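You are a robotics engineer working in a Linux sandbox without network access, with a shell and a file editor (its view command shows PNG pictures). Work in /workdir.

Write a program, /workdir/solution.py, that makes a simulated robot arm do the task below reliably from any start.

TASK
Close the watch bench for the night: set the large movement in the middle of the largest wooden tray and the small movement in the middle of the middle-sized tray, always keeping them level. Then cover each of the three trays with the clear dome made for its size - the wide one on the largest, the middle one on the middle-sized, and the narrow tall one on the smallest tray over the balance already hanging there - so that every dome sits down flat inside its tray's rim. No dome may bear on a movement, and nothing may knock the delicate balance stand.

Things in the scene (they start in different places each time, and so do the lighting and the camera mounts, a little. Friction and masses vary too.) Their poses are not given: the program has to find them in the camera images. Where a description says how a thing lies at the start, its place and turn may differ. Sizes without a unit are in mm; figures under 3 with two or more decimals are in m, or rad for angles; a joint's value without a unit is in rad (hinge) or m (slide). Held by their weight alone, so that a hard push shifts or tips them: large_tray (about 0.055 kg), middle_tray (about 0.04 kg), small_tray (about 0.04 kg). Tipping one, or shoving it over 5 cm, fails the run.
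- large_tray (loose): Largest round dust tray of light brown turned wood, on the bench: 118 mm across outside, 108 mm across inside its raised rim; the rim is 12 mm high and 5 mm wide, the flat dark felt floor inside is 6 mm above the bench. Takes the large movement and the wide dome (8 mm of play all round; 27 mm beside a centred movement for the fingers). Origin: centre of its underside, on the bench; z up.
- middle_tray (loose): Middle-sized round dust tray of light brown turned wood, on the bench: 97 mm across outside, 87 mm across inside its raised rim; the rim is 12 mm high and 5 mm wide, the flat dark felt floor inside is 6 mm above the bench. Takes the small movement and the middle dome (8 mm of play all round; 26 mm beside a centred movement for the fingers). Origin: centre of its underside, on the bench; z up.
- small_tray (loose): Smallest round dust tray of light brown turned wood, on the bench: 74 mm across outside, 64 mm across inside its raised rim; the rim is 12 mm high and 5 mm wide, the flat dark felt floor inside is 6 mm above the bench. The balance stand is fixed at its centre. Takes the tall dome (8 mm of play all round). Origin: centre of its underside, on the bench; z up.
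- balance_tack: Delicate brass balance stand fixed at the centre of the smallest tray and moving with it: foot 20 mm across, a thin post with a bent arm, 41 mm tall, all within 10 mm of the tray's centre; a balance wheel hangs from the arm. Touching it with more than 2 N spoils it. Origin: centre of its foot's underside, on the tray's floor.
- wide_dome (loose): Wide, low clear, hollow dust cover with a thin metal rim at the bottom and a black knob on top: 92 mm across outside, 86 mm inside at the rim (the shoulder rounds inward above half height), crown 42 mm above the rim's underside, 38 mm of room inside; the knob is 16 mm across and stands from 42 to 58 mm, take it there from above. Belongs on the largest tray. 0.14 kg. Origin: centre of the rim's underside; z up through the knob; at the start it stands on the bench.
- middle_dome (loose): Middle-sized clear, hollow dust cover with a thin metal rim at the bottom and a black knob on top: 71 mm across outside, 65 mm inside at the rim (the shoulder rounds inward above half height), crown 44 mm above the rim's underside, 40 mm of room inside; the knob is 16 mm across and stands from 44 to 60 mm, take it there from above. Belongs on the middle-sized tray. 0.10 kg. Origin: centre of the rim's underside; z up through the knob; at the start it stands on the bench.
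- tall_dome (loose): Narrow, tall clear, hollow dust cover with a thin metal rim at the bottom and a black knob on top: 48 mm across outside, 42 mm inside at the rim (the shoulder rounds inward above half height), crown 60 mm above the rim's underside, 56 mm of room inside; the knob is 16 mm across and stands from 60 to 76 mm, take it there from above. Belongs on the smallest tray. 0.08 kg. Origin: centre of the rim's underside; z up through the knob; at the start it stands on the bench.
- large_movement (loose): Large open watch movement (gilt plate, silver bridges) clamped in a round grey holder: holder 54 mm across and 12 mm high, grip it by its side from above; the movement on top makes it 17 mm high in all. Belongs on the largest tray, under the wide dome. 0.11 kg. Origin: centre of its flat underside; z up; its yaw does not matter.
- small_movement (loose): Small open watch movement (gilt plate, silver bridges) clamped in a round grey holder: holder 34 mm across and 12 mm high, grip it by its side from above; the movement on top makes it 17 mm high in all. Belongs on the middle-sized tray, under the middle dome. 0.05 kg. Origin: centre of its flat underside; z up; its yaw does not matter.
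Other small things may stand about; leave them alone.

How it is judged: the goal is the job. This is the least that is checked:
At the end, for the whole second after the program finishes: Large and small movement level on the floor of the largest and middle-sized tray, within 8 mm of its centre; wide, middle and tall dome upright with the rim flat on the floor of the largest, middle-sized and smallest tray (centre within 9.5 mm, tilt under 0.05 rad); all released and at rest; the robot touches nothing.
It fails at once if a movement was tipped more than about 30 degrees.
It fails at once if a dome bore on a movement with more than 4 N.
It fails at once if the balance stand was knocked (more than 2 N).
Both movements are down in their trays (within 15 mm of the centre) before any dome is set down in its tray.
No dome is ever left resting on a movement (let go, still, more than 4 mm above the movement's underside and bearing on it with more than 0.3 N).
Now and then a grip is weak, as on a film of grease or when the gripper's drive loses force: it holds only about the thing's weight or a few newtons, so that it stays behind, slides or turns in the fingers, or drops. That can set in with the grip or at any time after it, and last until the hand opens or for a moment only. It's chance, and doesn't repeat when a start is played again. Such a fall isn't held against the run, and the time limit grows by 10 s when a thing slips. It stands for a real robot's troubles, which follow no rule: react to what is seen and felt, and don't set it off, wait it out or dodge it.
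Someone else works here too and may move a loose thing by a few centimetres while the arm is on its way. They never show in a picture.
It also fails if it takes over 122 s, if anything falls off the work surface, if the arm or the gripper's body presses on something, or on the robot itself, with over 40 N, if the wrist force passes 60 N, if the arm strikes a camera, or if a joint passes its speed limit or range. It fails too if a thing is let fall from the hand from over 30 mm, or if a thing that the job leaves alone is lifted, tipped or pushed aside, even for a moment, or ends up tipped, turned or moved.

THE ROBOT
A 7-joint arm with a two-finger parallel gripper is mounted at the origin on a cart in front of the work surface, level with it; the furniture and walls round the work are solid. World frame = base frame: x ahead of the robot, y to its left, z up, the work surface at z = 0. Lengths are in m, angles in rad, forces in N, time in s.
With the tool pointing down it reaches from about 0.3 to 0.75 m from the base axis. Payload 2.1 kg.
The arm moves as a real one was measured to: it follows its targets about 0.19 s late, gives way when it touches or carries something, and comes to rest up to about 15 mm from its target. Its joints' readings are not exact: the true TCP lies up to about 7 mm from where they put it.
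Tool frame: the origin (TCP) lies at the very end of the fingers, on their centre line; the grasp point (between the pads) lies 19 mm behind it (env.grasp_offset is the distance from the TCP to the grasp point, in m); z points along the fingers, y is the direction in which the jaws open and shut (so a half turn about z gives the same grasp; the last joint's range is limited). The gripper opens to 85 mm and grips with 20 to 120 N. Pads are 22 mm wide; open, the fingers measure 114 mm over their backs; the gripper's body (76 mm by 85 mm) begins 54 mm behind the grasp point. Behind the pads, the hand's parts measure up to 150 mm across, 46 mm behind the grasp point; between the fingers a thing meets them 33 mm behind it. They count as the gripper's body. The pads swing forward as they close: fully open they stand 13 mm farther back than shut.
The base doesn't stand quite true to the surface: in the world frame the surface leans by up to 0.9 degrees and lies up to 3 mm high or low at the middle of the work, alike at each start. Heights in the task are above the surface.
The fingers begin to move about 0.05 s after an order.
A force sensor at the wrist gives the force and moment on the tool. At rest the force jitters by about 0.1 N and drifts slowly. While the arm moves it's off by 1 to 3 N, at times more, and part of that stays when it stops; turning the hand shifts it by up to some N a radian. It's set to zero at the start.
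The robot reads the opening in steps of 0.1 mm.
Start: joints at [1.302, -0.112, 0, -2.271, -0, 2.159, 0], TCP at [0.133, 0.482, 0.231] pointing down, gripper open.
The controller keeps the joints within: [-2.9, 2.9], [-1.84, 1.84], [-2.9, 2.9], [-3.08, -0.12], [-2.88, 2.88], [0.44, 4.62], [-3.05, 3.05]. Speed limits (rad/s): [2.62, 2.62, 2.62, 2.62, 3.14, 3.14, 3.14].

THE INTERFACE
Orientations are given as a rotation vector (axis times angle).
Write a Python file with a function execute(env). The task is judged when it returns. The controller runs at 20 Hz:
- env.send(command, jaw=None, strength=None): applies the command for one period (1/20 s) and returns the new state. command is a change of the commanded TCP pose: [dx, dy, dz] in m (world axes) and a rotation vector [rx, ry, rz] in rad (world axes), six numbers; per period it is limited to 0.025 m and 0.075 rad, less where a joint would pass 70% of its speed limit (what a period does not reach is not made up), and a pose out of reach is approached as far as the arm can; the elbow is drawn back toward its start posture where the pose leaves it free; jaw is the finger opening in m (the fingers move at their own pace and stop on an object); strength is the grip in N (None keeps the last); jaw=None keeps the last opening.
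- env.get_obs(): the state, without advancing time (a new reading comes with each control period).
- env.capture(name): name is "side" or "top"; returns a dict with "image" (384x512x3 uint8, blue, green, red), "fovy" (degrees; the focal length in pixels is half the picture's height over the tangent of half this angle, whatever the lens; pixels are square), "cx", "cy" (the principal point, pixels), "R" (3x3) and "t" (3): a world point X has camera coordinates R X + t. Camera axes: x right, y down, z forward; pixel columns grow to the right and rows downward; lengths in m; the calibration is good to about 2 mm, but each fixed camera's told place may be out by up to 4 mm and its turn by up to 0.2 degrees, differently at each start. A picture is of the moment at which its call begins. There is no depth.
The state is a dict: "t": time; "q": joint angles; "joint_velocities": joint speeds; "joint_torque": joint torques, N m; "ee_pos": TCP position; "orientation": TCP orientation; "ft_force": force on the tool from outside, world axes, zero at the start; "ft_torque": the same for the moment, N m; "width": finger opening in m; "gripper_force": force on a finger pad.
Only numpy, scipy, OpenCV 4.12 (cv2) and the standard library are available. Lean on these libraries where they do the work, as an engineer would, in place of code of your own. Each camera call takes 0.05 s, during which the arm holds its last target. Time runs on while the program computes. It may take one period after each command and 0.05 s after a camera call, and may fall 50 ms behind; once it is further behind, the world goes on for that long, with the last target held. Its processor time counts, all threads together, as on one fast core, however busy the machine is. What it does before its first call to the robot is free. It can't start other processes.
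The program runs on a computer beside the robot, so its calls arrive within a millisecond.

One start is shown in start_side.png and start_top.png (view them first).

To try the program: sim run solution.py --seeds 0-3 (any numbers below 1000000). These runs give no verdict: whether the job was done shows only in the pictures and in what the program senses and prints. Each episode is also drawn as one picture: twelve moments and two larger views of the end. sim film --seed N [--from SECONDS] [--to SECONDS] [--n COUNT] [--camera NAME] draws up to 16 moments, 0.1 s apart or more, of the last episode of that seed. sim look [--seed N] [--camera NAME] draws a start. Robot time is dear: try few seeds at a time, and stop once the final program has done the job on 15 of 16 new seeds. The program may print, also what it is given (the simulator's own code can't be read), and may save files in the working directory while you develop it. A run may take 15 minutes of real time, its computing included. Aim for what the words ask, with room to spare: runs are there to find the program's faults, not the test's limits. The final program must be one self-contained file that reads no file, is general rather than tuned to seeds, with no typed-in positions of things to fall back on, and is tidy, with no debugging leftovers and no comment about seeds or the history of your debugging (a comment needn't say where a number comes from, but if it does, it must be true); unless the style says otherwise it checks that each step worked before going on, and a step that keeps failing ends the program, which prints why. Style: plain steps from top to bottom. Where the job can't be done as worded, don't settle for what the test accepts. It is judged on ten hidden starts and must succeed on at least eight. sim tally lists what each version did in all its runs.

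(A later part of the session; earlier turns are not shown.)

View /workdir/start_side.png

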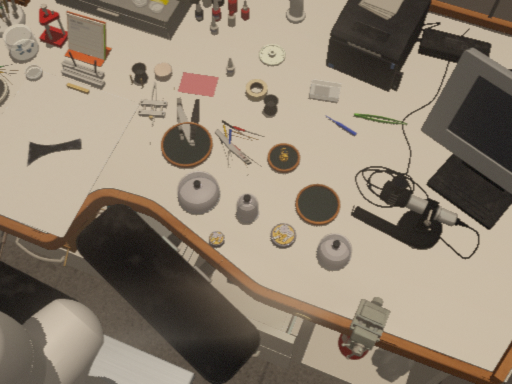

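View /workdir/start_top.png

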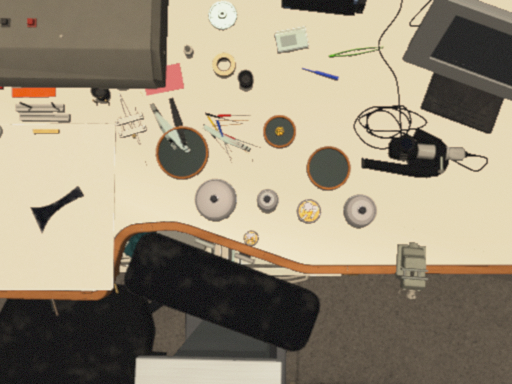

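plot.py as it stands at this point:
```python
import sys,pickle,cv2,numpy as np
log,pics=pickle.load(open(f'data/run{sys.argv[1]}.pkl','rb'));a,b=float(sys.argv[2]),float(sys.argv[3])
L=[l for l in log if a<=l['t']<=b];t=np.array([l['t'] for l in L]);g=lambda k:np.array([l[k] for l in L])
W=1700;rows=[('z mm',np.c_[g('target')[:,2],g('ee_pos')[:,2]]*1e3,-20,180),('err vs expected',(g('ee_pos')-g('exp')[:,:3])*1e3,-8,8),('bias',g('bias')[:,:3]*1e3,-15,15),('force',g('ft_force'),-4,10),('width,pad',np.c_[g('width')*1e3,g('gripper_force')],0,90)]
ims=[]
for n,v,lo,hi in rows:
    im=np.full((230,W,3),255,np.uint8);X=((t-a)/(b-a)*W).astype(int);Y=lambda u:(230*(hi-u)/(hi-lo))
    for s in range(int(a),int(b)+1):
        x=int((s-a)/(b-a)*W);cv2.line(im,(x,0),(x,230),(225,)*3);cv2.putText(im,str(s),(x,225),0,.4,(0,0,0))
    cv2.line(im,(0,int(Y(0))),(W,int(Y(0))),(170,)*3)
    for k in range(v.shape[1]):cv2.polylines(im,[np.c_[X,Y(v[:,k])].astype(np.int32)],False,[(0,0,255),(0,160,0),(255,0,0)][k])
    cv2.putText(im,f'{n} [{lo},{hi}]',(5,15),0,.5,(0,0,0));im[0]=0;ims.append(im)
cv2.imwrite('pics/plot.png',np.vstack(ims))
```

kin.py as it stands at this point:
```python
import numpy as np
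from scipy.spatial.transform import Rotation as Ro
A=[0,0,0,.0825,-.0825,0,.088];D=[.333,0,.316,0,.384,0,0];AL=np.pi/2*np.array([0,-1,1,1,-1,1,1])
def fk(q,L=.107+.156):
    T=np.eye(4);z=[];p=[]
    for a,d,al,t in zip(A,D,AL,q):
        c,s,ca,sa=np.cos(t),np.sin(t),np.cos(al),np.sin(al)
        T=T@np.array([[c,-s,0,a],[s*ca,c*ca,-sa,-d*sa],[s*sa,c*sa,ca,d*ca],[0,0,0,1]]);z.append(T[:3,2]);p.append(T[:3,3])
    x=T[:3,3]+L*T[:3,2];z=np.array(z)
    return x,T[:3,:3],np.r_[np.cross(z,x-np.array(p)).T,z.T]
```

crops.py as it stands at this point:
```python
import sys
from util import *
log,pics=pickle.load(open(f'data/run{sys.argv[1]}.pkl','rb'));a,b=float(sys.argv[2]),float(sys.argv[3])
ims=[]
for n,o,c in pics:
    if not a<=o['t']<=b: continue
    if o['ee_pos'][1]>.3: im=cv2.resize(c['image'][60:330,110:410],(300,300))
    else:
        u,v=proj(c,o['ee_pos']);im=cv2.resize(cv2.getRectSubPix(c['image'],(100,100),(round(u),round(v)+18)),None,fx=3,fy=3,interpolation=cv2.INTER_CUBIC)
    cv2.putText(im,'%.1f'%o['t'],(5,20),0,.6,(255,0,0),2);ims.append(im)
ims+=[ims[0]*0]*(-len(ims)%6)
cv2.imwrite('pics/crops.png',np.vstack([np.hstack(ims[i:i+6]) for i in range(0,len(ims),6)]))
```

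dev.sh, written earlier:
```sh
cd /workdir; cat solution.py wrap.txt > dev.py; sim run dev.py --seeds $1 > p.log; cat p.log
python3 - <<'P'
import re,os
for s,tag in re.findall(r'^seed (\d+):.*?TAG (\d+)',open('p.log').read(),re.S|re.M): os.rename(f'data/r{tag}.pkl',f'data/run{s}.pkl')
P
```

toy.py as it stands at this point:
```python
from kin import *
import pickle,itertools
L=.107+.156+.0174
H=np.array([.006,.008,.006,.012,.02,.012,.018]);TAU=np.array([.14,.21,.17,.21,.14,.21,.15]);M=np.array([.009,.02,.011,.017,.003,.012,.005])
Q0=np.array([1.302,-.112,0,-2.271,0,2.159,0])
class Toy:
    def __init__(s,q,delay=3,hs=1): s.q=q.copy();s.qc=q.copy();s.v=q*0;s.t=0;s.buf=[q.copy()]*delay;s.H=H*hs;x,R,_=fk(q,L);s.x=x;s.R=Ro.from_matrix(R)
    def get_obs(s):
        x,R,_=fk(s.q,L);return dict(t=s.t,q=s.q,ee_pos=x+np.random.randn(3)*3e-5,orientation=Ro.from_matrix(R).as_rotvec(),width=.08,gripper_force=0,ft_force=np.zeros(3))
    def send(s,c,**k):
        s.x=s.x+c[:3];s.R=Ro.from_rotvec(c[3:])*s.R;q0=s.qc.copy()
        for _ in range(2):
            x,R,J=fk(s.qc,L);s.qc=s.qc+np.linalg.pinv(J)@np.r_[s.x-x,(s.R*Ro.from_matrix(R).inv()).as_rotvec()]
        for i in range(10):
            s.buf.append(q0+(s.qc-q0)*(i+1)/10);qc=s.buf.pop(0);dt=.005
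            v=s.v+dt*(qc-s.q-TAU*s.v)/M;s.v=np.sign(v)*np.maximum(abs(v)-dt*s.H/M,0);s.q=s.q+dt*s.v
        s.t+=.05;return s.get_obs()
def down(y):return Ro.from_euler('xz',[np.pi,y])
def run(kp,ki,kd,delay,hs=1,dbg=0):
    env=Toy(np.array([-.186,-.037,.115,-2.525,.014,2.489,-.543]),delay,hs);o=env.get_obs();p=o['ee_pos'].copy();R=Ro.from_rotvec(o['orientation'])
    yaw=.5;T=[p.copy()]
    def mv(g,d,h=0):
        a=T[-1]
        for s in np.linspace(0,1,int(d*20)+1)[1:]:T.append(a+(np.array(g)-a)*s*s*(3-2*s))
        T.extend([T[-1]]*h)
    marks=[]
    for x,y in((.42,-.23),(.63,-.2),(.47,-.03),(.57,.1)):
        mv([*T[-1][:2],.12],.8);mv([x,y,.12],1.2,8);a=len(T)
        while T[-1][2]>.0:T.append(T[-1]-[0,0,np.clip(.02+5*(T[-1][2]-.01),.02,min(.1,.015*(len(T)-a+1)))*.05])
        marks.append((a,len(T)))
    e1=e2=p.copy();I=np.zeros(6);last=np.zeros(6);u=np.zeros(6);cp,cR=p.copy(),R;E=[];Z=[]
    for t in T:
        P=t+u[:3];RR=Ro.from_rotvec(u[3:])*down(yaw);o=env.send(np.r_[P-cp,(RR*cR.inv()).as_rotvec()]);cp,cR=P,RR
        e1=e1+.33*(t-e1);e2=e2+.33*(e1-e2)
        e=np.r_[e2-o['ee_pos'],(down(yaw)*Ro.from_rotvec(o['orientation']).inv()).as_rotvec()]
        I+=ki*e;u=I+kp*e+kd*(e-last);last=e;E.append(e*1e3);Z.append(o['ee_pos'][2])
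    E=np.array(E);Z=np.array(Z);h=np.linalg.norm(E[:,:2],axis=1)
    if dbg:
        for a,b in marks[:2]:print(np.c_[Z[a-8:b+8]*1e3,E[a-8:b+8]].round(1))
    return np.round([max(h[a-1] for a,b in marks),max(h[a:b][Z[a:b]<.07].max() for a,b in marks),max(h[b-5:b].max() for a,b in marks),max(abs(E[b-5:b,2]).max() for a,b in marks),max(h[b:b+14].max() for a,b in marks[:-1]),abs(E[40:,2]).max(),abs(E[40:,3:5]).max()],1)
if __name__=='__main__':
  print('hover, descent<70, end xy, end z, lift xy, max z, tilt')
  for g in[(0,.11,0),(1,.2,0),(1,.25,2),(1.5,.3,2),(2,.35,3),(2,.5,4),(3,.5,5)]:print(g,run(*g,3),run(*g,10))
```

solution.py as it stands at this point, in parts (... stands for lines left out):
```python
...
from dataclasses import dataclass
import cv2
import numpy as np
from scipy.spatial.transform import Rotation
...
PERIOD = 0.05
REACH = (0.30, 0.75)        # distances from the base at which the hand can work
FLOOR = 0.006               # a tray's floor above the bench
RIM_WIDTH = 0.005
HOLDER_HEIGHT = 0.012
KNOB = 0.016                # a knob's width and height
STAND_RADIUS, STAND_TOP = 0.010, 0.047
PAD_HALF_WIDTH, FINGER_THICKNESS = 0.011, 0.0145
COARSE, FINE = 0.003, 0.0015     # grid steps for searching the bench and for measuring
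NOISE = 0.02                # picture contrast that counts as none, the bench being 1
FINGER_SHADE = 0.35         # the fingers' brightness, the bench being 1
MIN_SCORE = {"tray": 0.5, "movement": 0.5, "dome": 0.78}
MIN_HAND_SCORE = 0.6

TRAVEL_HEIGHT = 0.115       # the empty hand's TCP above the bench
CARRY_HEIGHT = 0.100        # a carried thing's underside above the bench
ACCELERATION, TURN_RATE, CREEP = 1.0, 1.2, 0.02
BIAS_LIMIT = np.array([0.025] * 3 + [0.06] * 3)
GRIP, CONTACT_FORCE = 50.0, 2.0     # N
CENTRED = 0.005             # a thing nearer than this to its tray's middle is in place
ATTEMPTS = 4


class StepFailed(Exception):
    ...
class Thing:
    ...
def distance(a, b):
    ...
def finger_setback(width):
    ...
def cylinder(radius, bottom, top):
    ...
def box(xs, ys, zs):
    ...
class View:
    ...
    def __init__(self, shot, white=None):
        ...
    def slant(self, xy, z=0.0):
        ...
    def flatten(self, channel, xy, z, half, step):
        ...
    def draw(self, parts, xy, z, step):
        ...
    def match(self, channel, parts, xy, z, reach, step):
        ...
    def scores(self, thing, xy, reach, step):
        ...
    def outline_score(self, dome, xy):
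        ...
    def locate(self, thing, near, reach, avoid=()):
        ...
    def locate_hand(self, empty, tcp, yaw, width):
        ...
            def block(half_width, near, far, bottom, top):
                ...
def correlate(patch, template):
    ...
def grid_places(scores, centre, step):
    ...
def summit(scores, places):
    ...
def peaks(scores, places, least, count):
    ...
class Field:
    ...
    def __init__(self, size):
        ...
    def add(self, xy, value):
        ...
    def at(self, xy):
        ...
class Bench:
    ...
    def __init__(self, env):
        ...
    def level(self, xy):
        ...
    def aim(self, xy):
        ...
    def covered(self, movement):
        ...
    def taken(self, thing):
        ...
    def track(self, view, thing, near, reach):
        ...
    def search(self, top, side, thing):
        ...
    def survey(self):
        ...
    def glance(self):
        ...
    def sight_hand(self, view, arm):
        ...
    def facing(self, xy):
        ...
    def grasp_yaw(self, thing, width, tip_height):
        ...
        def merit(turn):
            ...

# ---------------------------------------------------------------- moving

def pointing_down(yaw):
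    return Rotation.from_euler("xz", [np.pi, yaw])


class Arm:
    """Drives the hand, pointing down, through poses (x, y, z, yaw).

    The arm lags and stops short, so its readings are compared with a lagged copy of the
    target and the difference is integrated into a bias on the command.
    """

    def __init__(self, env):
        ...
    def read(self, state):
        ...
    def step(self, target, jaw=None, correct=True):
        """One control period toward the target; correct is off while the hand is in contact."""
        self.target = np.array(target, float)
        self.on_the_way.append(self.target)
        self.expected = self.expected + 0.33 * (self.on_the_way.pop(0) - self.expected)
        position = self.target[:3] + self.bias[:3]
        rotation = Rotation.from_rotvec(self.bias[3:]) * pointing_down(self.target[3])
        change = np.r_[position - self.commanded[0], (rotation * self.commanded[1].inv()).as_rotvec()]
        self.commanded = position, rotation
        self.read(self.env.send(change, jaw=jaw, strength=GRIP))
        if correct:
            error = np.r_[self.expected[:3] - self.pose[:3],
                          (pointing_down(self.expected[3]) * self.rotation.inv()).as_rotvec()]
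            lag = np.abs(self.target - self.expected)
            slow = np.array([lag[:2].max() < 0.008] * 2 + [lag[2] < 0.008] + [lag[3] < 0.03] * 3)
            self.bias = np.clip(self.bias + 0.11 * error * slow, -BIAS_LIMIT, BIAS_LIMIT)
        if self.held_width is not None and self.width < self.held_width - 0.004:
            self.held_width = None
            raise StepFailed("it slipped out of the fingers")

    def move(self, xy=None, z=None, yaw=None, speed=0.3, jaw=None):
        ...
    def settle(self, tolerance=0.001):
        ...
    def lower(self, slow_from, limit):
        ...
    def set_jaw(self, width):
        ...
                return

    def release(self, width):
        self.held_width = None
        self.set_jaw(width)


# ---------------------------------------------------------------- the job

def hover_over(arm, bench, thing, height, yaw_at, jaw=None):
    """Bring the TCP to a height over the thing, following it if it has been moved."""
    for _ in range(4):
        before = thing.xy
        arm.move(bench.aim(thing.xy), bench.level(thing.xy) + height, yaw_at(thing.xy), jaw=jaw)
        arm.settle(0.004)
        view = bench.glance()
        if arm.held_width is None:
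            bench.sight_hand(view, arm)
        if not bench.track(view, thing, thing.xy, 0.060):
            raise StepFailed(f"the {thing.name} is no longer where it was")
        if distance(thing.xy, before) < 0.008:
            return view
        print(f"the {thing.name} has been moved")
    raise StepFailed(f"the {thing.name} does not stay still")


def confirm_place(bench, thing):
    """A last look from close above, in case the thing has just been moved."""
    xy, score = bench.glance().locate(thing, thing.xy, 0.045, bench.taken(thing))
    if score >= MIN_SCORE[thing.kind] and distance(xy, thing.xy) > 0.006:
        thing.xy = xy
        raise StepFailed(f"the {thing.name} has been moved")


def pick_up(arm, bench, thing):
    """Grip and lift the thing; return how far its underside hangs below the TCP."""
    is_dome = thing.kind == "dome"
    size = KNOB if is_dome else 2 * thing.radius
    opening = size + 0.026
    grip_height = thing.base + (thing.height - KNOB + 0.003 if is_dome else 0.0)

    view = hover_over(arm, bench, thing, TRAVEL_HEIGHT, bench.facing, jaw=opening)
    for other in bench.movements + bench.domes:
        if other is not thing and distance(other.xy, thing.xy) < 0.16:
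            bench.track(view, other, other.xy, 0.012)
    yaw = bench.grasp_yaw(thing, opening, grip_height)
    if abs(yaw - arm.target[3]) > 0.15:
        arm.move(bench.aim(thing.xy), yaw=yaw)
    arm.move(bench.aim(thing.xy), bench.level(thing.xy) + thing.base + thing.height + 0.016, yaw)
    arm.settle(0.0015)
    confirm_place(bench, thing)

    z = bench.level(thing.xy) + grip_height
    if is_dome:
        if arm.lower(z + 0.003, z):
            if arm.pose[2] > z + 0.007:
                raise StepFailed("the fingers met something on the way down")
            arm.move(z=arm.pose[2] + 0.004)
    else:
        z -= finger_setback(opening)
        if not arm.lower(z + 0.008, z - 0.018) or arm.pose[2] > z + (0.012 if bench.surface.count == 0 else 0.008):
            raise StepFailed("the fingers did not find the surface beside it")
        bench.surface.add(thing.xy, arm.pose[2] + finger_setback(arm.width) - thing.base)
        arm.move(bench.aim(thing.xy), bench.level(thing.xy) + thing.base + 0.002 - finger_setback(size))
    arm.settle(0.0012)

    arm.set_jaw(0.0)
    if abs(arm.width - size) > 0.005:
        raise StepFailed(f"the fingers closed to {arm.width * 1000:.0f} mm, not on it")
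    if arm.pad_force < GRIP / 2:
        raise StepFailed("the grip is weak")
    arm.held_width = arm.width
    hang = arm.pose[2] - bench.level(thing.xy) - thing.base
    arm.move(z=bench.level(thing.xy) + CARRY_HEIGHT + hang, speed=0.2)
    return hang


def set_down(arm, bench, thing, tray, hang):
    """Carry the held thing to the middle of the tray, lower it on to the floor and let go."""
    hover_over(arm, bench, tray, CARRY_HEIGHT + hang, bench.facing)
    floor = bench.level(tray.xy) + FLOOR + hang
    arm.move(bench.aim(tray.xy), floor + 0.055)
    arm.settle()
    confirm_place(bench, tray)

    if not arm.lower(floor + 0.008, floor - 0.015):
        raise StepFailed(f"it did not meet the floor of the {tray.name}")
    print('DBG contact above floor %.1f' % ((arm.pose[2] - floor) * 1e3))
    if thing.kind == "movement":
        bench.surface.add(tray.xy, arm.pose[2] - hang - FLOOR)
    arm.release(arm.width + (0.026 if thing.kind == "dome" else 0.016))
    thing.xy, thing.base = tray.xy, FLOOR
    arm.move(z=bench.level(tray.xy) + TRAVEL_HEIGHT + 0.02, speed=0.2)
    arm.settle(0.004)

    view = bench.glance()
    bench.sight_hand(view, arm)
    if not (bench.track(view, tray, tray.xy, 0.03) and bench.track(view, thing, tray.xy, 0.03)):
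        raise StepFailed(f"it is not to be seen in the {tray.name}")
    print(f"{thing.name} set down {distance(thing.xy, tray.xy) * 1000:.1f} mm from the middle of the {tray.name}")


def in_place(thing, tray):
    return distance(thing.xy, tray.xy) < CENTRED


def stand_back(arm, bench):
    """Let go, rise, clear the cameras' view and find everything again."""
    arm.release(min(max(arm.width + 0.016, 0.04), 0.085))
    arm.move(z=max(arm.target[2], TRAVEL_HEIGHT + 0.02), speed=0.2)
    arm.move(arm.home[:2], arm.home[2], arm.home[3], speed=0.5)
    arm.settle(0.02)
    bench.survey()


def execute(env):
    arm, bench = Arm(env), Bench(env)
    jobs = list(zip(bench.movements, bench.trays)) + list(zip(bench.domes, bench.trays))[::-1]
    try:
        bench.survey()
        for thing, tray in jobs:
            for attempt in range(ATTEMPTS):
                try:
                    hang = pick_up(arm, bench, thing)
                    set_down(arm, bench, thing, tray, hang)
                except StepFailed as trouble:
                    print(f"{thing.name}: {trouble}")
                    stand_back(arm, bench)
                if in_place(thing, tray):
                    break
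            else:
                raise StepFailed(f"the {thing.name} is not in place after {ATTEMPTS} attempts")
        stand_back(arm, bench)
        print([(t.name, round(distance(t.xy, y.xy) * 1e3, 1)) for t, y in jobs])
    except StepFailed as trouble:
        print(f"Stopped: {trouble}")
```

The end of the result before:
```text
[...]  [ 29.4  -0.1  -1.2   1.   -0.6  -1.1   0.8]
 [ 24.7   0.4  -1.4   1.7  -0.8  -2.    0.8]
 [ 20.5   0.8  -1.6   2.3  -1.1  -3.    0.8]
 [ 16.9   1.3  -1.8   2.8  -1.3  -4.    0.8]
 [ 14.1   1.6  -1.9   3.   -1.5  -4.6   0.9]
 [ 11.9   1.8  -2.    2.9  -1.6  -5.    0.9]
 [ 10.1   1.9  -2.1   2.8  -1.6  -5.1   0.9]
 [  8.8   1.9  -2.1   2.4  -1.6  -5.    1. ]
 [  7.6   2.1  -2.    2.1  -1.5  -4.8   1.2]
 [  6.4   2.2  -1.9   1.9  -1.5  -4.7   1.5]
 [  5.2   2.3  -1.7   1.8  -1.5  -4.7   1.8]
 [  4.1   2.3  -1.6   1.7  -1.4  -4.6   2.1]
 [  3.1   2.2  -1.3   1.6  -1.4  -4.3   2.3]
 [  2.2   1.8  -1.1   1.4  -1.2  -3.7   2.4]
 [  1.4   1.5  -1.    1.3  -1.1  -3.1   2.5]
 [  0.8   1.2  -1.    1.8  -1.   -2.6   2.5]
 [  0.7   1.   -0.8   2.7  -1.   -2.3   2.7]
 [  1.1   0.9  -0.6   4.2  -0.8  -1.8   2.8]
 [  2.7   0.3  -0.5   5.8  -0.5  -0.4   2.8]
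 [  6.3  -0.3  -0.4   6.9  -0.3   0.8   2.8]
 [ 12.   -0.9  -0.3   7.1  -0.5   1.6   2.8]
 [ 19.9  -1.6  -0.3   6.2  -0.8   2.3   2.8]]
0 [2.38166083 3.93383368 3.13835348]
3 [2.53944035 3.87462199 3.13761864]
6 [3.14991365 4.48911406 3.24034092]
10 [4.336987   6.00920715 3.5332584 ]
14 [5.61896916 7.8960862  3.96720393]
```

```bash
cd /workdir; sed -i 's/e1=e1+.33\*(t-e1);e2=e2+.33\*(e1-e2)/e1=e1+AA*(t-e2)-BB*e1;e2=e2+e1/; s/e1=e2=p.copy()/e1=p*0;e2=p.copy()/; s/np.clip(.02+5\*(T\[-1\]\[2\]-.01),.02,min(.1,/np.clip(.02+GG*(T[-1][2]-.005),.02,min(VV,/' toy.py; python3 -c "
import toy,numpy as np
np.set_printoptions(suppress=True)
for toy.AA,toy.BB in((.11,.55),(.085,.42),(.075,.4)):
  for toy.GG,toy.VV in((5,.1),(2,.08)):
    print(toy.AA,toy.BB,toy.GG,toy.VV)
    for g in[(1,.25,2),(1.5,.35,3)]:print('  ',g,toy.run(*g,2))
"
```

```text
0.11 0.55 5 0.1
   (1, 0.25, 2) [2.4 5.4 5.4 4.  4.4 8.8 9.9]
   (1.5, 0.35, 3) [ 1.7  4.6  4.6  3.5  5.4  6.4 11. ]
0.11 0.55 2 0.08
   (1, 0.25, 2) [ 2.4  4.4  4.4  2.6  4.8  8.5 10.4]
   (1.5, 0.35, 3) [ 1.8  3.7  3.3  2.4  5.3  6.1 11.1]
0.085 0.42 5 0.1
   (1, 0.25, 2) [ 2.3  5.5  5.5  3.7  4.6  7.6 11.4]
   (1.5, 0.35, 3) [ 1.7  4.7  4.7  3.4  5.4  5.5 10.8]
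0.085 0.42 2 0.08
   (1, 0.25, 2) [ 2.3  4.5  4.5  3.   5.1  6.8 10.4]
   (1.5, 0.35, 3) [ 1.7  3.8  3.3  2.3  5.3  4.9 10.7]
0.075 0.4 5 0.1
   (1, 0.25, 2) [ 3.4  5.3  5.3  3.   4.6  6.6 11.6]
   (1.5, 0.35, 3) [ 2.4  4.5  4.5  2.7  5.3  4.6 10.7]
0.075 0.4 2 0.08
   (1, 0.25, 2) [ 3.5  4.5  4.5  2.6  4.8  6.  11. ]
   (1.5, 0.35, 3) [ 2.4  3.8  3.5  2.3  5.2  4.1 10.9]
```

```bash
cd /workdir; python3 - <<'E'
s=open('solution.py').read()
a=s.index('class Arm:');b=s.index('# ---------------------------------------------------------------- the job')
s=s[:a]+'''class Arm:
    """Drives the hand, pointing down, through poses (x, y, z, yaw).

    The arm lags and stops short, so its readings are compared with a lagged copy of the
    target, and a PID controller turns the difference into a bias on the command.
    """

    def __init__(self, env):
        self.env = env
        self.read(env.get_obs())
        self.home = self.target = self.halfway = self.expected = self.pose
        self.bias = self.integral = self.error = np.zeros(6)
        self.commanded = self.pose[:3], self.rotation
        self.held_width = None      # the opening at which a thing is held, if one is

    def read(self, state):
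        self.rotation = Rotation.from_rotvec(state["orientation"])
        x_axis = self.rotation.apply([1, 0, 0])
        self.pose = np.r_[state["ee_pos"], np.arctan2(x_axis[1], x_axis[0])]
        self.width, self.pad_force, self.force = state["width"], state["gripper_force"], state["ft_force"]

    def step(self, target, jaw=None, correct=True):
        """One control period toward the target; correct is off while the hand is in contact."""
        self.target = np.array(target, float)
        position, rotation = self.commanded
        wanted = Rotation.from_rotvec(self.bias[3:]) * pointing_down(self.target[3])
        shift = limited(self.target[:3] + self.bias[:3] - position, 0.024)
        turn = limited((wanted * rotation.inv()).as_rotvec(), 0.072)
        self.commanded = position + shift, Rotation.from_rotvec(turn) * rotation
        self.read(self.env.send(np.r_[shift, turn], jaw=jaw, strength=GRIP))

        self.halfway = self.halfway + LAG * (self.target - self.halfway)
        self.expected = self.expected + LAG * (self.halfway - self.expected)
        error = np.r_[self.expected[:3] - self.pose[:3],
                      (pointing_down(self.expected[3]) * self.rotation.inv()).as_rotvec()]
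        if correct:
            self.integral = np.clip(self.integral + GAIN_I * error, -BIAS_LIMIT, BIAS_LIMIT)
            self.bias = self.integral + GAIN_P * error + GAIN_D * (error - self.error)
        self.error = error
        if self.held_width is not None and self.width < self.held_width - 0.004:
            self.held_width = None
            raise StepFailed("it slipped out of the fingers")

    def move(self, xy=None, z=None, yaw=None, jaw=None):
        """A smooth straight move; what is not given stays as it is."""
        start = self.target
        goal = np.r_[start[:2] if xy is None else xy, start[2] if z is None else z,
                     start[3] if yaw is None else yaw]
        length, turn = distance(goal[:3], start[:3]), abs(goal[3] - start[3])
        duration = max(1.5 * length / SPEED, np.sqrt(6 * length / ACCELERATION), 1.5 * turn / TURN_RATE)
        for s in np.linspace(0, 1, int(duration / PERIOD) + 2)[1:]:
            self.step(start + (goal - start) * s * s * (3 - 2 * s), jaw)

    def settle(self, tolerance):
        """Hold the target until the arm has slowed down near it."""
        for _ in range(30):
            before = self.pose[:3]
            self.step(self.target)
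            if distance(self.pose[:3], self.target[:3]) < tolerance and distance(self.pose[:3], before) < tolerance / 3:
                return
        if distance(self.pose[:3], self.target[:3]) > tolerance + 0.003:
            raise StepFailed("the arm does not reach its target")

    def lower(self, slow_from, limit):
        """Go straight down to limit, creeping below slow_from; say whether something was met."""
        forces, pressed, speed = [self.force[2]], 0, CREEP
        while self.expected[2] > limit + 0.001:
            astray = distance(self.pose[:2], self.target[:2])
            allowed = np.clip(CREEP + 2.5 * (self.target[2] - slow_from), CREEP, 0.07)
            speed = min(speed + 0.01, allowed if astray < 0.003 else CREEP / 2)
            z = max(self.target[2] - speed * PERIOD, limit)
            self.step(np.r_[self.target[:2], z, self.target[3]], correct=not pressed)
            pressed = pressed + 1 if self.force[2] - np.median(forces) > CONTACT_FORCE else 0
            forces.append(self.force[2])
            if pressed == 2:
                self.target[2] = self.halfway[2] = self.expected[2] = self.pose[2]
                return True
        return False

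    def set_jaw(self, width):
        """Move the fingers and wait until they stop."""
        for periods in range(30):
            before = self.width
            self.step(self.target, jaw=width, correct=False)
            if periods >= 3 and abs(self.width - before) < 0.0002:
                return

    def release(self, width):
        self.held_width = None
        self.set_jaw(width)


'''+s[b:]
s=s.replace('''class Arm:''','''def limited(vector, length):
    return vector * min(1.0, length / (np.linalg.norm(vector) + 1e-12))


class Arm:''')
s=s.replace("ACCELERATION, TURN_RATE, CREEP = 1.0, 1.2, 0.02\n","SPEED, ACCELERATION, TURN_RATE, CREEP = 0.4, 1.0, 1.1, 0.02\nLAG, GAIN_P, GAIN_I, GAIN_D = 0.33, 1.2, 0.28, 2.0\n")
s=s.replace(", speed=0.2","").replace(", speed=0.5","")
s=s.replace("    arm.settle(0.0015)\n    confirm_place","    confirm_place").replace("    arm.settle()\n    confirm_place","    confirm_place").replace("arm.settle(0.0012)","arm.settle(0.002)").replace("arm.settle(0.004)","arm.settle(0.005)")
s=s.replace('''    hang = arm.pose[2] - bench.level(thing.xy) - thing.base
''','''    hang = arm.pose[2] - bench.level(thing.xy) - thing.base
    along_pads = arm.rotation.apply([1, 0, 0])[:2]
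    print('DBG grasp', np.round((bench.aim(thing.xy) - arm.pose[:2]) * 1e3, 1), 'hang %.1f width %.1f' % (hang * 1e3, arm.width * 1e3))
    ahead = (bench.aim(thing.xy) - arm.pose[:2]) @ along_pads
''').replace("    return hang\n","    return hang, ahead\n").replace("tray, hang):","tray, hang, ahead):").replace("hang = pick_up","hang, ahead = pick_up").replace("thing, tray, hang)\n","thing, tray, hang, ahead)\n")
s=s.replace("arm.move(bench.aim(tray.xy), floor + 0.055)","arm.move(bench.aim(tray.xy) - ahead * arm.rotation.apply([1, 0, 0])[:2], floor + 0.055)")
s=s.replace("print('DBG contact above floor %.1f' % ((arm.pose[2] - floor) * 1e3))","print('DBG contact above floor %.1f' % ((arm.pose[2] - floor) * 1e3), np.round((arm.pose - arm.target)[:2] * 1e3, 1))")
s=s.replace('''def in_place(''','''def calibrate(arm, bench):
    """Show the fingers to the side camera, above the nearest tray where they can be seen."""
    for tray in sorted(bench.trays, key=lambda tray: distance(tray.xy, arm.pose[:2])):
        arm.move(tray.xy, TRAVEL_HEIGHT + 0.02, bench.facing(tray.xy), jaw=0.05)
        arm.settle(0.005)
        bench.sight_hand(bench.glance(), arm)
        if bench.offset.count:
            return
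    raise StepFailed("the side camera cannot make out the fingers")


def in_place(''').replace("        bench.survey()\n        for thing, tray","        bench.survey()\n        calibrate(arm, bench)\n        for thing, tray")
open('solution.py','w').write(s)
E
rm part_task.py; bash dev.sh 0-1; python3 plot.py 0 0 28
```

View /workdir/pics/plot.png

```text
seed 0: ran (5.43 s, 0.42 s of it while the program computed)
  peaks (forces smoothed over 0.04 s; joint_speed as a share of its limit): {'wrist_N': 5.84, 'joint_speed': 0.23}
  printed:
    4.1 Stopped: the arm does not reach its target
    TAG 122520
seed 1: ran (5.34 s, 0.34 s of it while the program computed)
  peaks (forces smoothed over 0.04 s; joint_speed as a share of its limit): {'wrist_N': 5.79, 'joint_speed': 0.22}
  printed:
    4.0 Stopped: the arm does not reach its target
    TAG 130206
seed 0 drawn, picture: /workdir/pics/film_24_0.png
seed 1 drawn, picture: /workdir/pics/film_24_1.png
2 run
```

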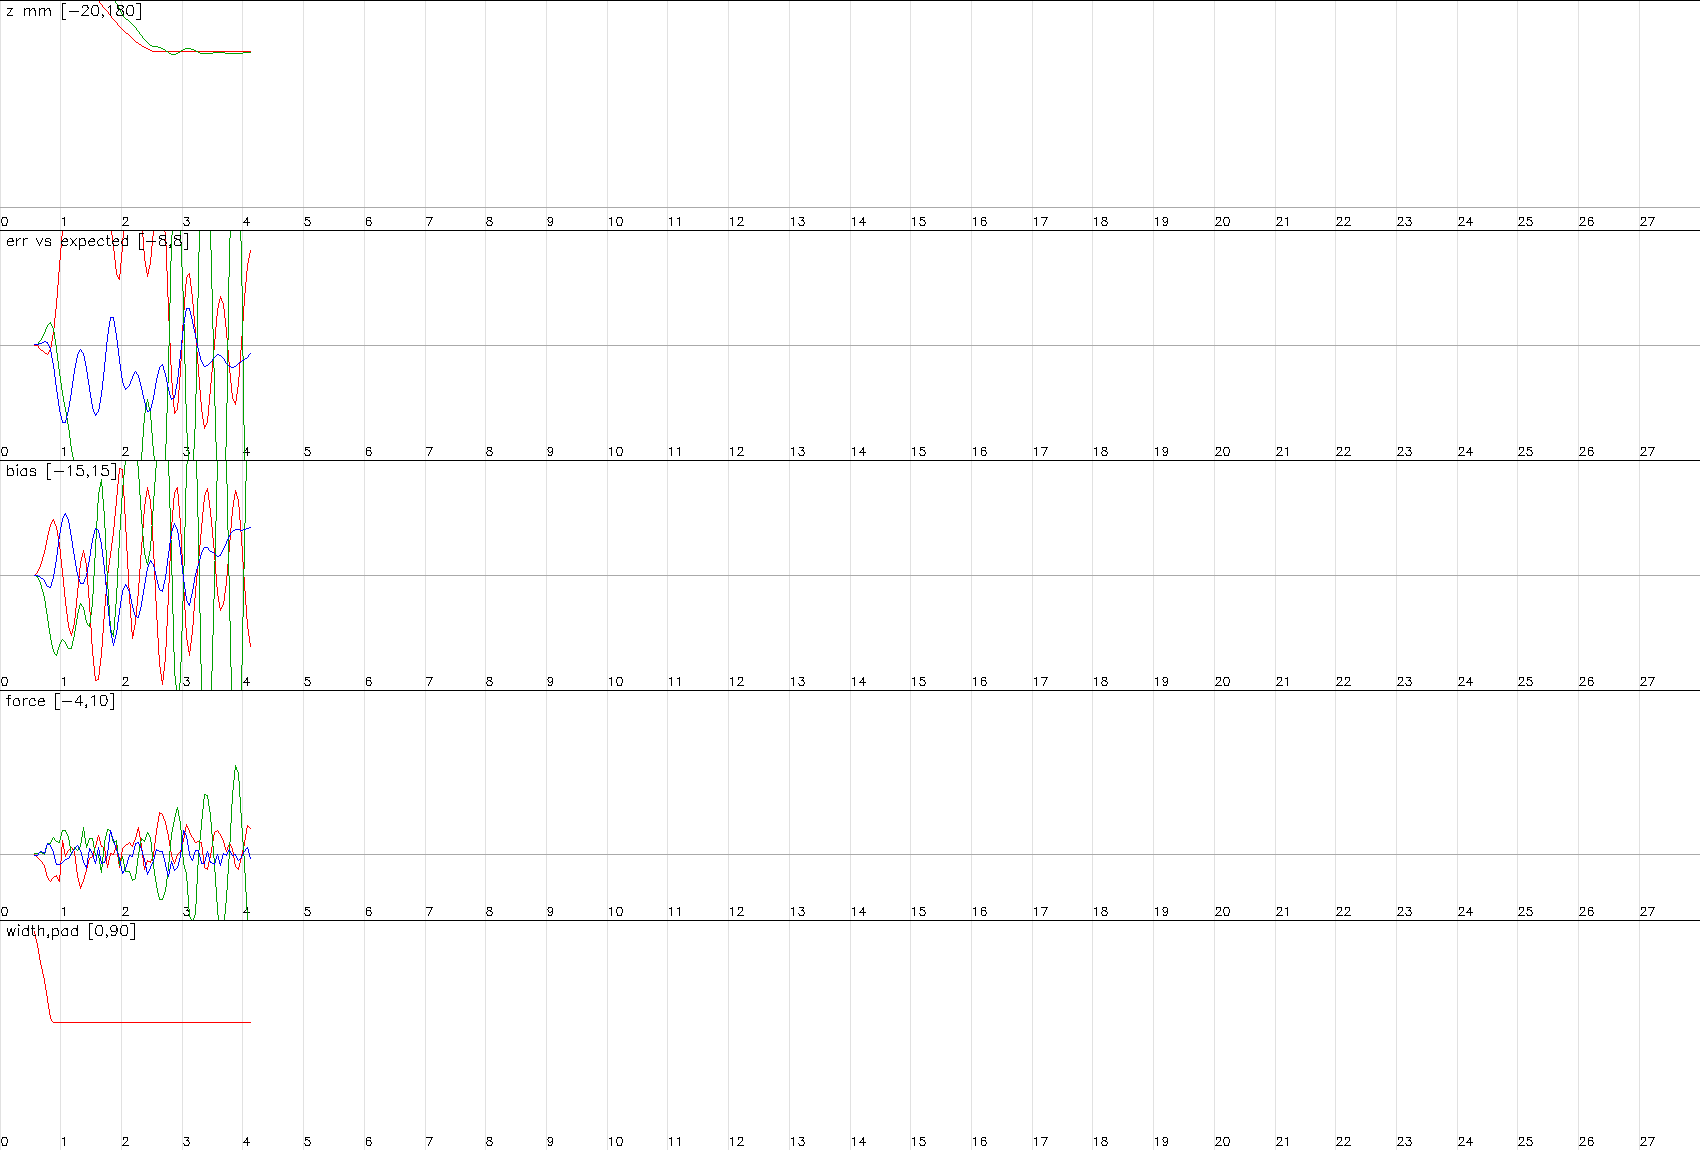

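```bash
cd /workdir; cat > fit.py <<'E'
from kin import *
import pickle
from scipy.optimize import least_squares
np.set_printoptions(precision=4,suppress=True,linewidth=180)
L=.2804
def seq(log,tmax):
    U=[];Y=[];Js=[];t=log[0]['t']-.05;cp=None
    for l in log:
        if l['t']>tmax:break
        if 'cmd' in l: p,R=l['cmd'],Ro.from_rotvec(l['cR'])
        else: p,R=l['target'][:3]+l['bias'][:3],Ro.from_rotvec(l['bias'][3:])*Ro.from_euler('xz',[np.pi,l['target'][3]])
        if cp is not None:
            d=p-cp;p=cp+d*min(1,.024/(np.linalg.norm(d)+1e-9))
        cp=p
        x,_,J=fk(l['q'],L);e=np.r_[p-l['ee_pos'],(R*Ro.from_rotvec(l['orientation']).inv()).as_rotvec()]
        for _ in range(round((l['t']-t)/.05)-1):U.append(U[-1]);Y.append(Y[-1]);Js.append(J)
        t=l['t'];U.append(np.r_[p,(R*Ro.from_euler('x',np.pi)).as_rotvec()]);Y.append(np.r_[l['ee_pos'],(Ro.from_rotvec(l['orientation'])*Ro.from_euler('x',np.pi)).as_rotvec()]);Js.append(J)
    return np.array(U),np.array(Y)
D=[seq(pickle.load(open(f'data/{n}.pkl','rb'))[0],t) for n,t in(('run0',9),('run1',9),('probe2',8.7),('run11',10))]
for ax in range(6):
    X=[];T=[]
    for U,Y in D:
        u,y=U[:,ax],Y[:,ax]
        for k in range(6,len(u)):
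            v=y[k-1]-y[k-2]
            if abs(v)>.0005:X.append([v,y[k-2]-y[k-3]]+[u[k-i]-y[k-1] for i in range(5)]+[np.sign(v)*1e-3]);T.append(y[k]-y[k-1])
    X=np.array(X);T=np.array(T);c=np.linalg.lstsq(X,T,rcond=None)[0];print(ax,c,(X@c-T).std()*1e3)
U,Y=D[0];print(np.c_[U[40:,1],Y[40:,1],U[40:,3],Y[40:,3]]*1e3)
E
python3 fit.py
```

```text
0 [ 1.5394 -0.6812 -0.0841  0.3004 -0.2335  0.0298 -0.0048  0.0156] 0.21365828978289228
1 [ 1.4339 -0.5915 -0.0686  0.1924 -0.0546 -0.0444 -0.0107 -0.0468] 0.2886769006813515
2 [ 1.4881 -0.6217 -0.0575  0.1809 -0.0793 -0.0402  0.0038  0.0124] 0.11219615098963902
3 [ 1.4155 -0.637  -0.0043  0.146  -0.0924 -0.0714  0.0294  0.1795] 0.6456321415365123
4 [ 1.4488 -0.5685 -0.067   0.337  -0.2831  0.0119  0.0038  0.1019] 0.6373775793524566
5 [ 1.1494 -0.4276  0.021   0.0263  0.1015 -0.1096  0.0368  0.4813] 1.2349627040271625
[[132.1105 128.7195   5.3345  -4.789 ]
 [139.6866 120.4985  13.5578  -8.8009]
 [144.6601 115.889   26.4461 -12.5699]
 [142.9974 116.2135  34.104  -12.5534]
 [132.6399 120.9913  30.0601  -7.7145]
 [116.4886 127.5943  16.7591  -0.5333]
 [101.473  132.1402   3.5895   4.3871]
 [ 95.3413 131.8215   0.9688   4.5568]
 [100.6854 126.8053   8.9533   3.6646]
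 [112.6835 118.5721  11.1177   2.6933]
 [127.8436 109.7449  11.7064   2.2883]
 [140.9091 103.7312  10.4344   3.1213]
 [145.4426 103.3864   6.0743   5.3343]
 [137.5403 109.3515  -0.8462   7.791 ]
 [119.1004 119.2841  -6.449   10.5395]
 [ 97.7925 128.72   -13.2298  12.9562]
 [ 83.3599 133.6193 -19.0774  13.9689]
 [ 81.0739 131.4787 -21.4255  11.8095]
 [ 92.838  123.0189 -15.8503   7.4765]
 [113.1095 111.1073  -8.4083   2.3091]
 [135.1218 100.6316  -1.1658   0.2612]
 [148.5672  95.4544  -5.0219   0.5714]
 [149.3782  97.9997 -10.2815   1.8999]
 [135.3603 107.7529 -14.4387   4.5438]
 [111.8331 120.9229 -21.4693   7.1401]
 [ 88.244  132.0736 -26.4537   7.2143]
 [ 72.0138 136.296  -23.5241   3.9765]
 [ 74.5612 131.9767 -14.1771  -0.7386]
 [ 91.7944 120.5387  -5.3734  -4.4806]
 [115.1859 106.0541  -1.5634  -5.7232]
 [138.6858  93.7357  -3.4639  -5.9698]
 [159.7506  88.3792  -3.4882  -5.5526]]
```

```bash
cd /workdir; python3 -c "
import toy,numpy as np
np.set_printoptions(suppress=True)
toy.AA,toy.BB,toy.GG,toy.VV=.11,.55,2.5,.07
toy.TAU=np.array([.09,.13,.1,.13,.09,.13,.1]);toy.M=np.array([.008,.01,.008,.009,.003,.007,.004]);toy.H=toy.H*.8
for g in[(0,.11,0),(1.2,.28,2),(.3,.15,0),(.4,.15,.5),(.5,.2,.7),(.6,.2,1),(.7,.25,1)]:print('  ',g,toy.run(*g,15))
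"
python3 - <<'E'
s=open('solution.py').read()
s=s.replace("0.33, 1.2, 0.28, 2.0","0.33, 0.45, 0.17, 0.6")
s=s.replace('''            self.integral = np.clip(self.integral + GAIN_I * error, -BIAS_LIMIT, BIAS_LIMIT)
''','''            lag = np.abs(self.target - self.expected)
            slow = np.array([lag[:2].max() < 0.01] * 2 + [lag[2] < 0.01] + [lag[3] < 0.03] * 3)
            self.integral = np.clip(self.integral + GAIN_I * error * slow, -BIAS_LIMIT, BIAS_LIMIT)
''')
open('solution.py','w').write(s)
E
bash dev.sh 0;python3 plot.py 0 0 28
```

View /workdir/pics/plot.png

```text
   (0, 0.11, 0) [ 4.6  6.1  5.1  4.   5.3 14.5 16.1]
   (1.2, 0.28, 2) [1247.9 1313.9 1233.2 1071.1 1220.6 1292.7 2896.7]
   (0.3, 0.15, 0) [ 5.8  5.4  5.4  3.6  4.9 13.  13.2]
   (0.4, 0.15, 0.5) [ 5.7  5.1  5.1  3.1  4.8 12.4 12. ]
   (0.5, 0.2, 0.7) [ 6.2  4.9  4.9  3.   5.8 12.2 12. ]
   (0.6, 0.2, 1) [ 5.4  4.8  4.8  2.7  5.7 10.8 12.3]
   (0.7, 0.25, 1) [ 5.7  4.6  4.6  3.   6.5 11.8 13.5]
seed 0: ran (28.07 s, 0.62 s of it while the program computed)
  peaks (forces smoothed over 0.04 s; joint_speed as a share of its limit): {'wrist_N': 1.3, 'joint_speed': 0.26}
  printed:
    3.0    field [0.53 0.12] [-7.4  4.8] pred [0. 0.]
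    5.0    field [ 0.44 -0.11] [-8.8  4.9] pred [-7.4  4.8]
    5.0 large movement: the large movement is no longer where it was
    11.2    field [ 0.43 -0.11] [-9.2  5.1] pred [-8.7  4.9]
    11.2 large movement: the large movement is no longer where it was
    17.3    field [ 0.43 -0.11] [-8.   5.8] pred [-9.  5.]
    17.3 large movement: the large movement is no longer where it was
    23.4    field [ 0.43 -0.11] [-8.   5.8] pred [-8.7  5.3]
    23.4 large movement: the large movement is no longer where it was
    26.6 Stopped: the large movement is not in place after 4 attempts
    TAG 122520
seed 0 drawn, picture: /workdir/pics/film_25_0.png
1 run
```

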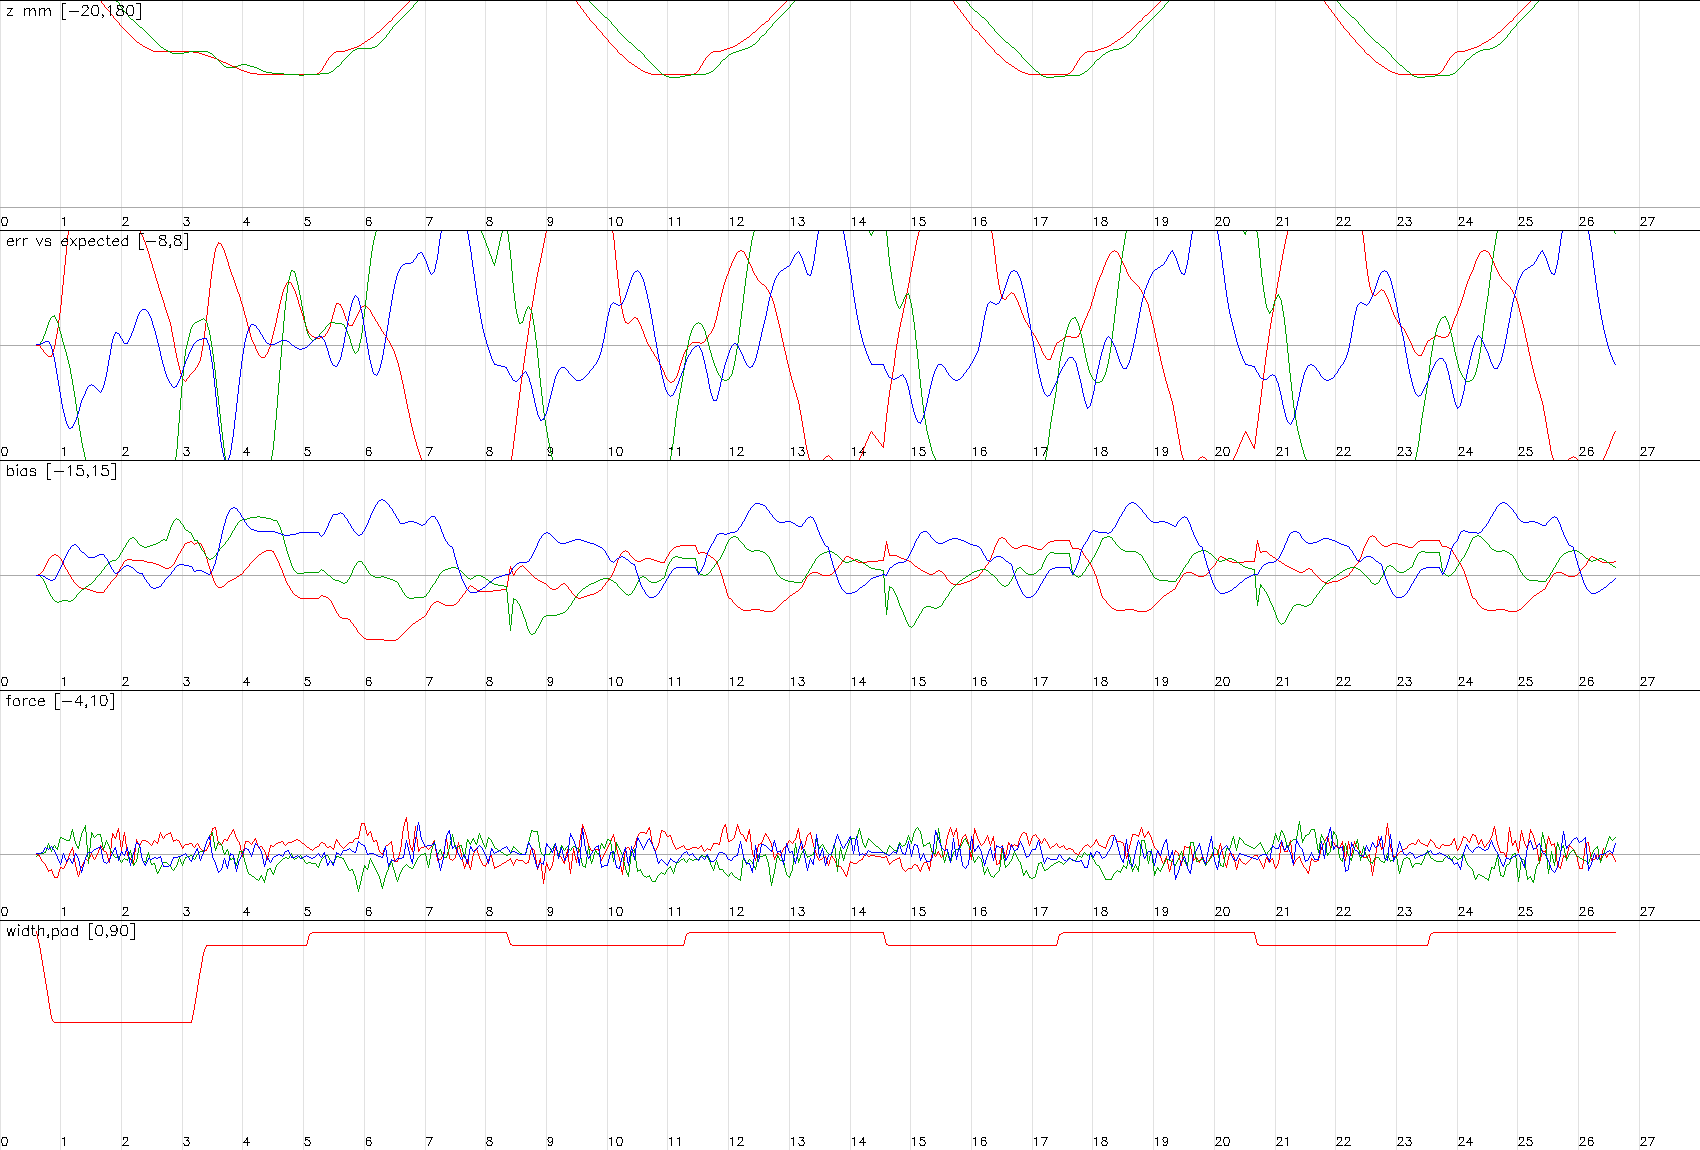

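```bash
cd /workdir; python3 crops.py 0 0 12; python3 - <<'E'
from solution import *
import pickle
log,pics=pickle.load(open('data/run0.pkl','rb'))
e=View(pics[1][2]);t=Thing('LM','movement',.027,.017)
for n,o,c in pics[:6]:
    v=View(c,e.white if n=='side' else None);print(n,o['t'],v.locate(t,np.array([.425,-.105]),.06))
E
```

View /workdir/pics/crops.png

```text
top 0.0 (array([ 0.43585267, -0.10971131]), 0.6277313828468323)
side 0.05 (array([ 0.4284826 , -0.10823537]), 0.644487738609314)
side 3.05 (array([ 0.42848929, -0.10823652]), 0.6455764174461365)
side 4.95 (array([ 0.42843212, -0.10788578]), 0.4381405711174011)
top 8.15 (array([ 0.43584306, -0.10970851]), 0.6278514862060547)
side 8.2 (array([ 0.42849015, -0.10823556]), 0.6437846422195435)
```

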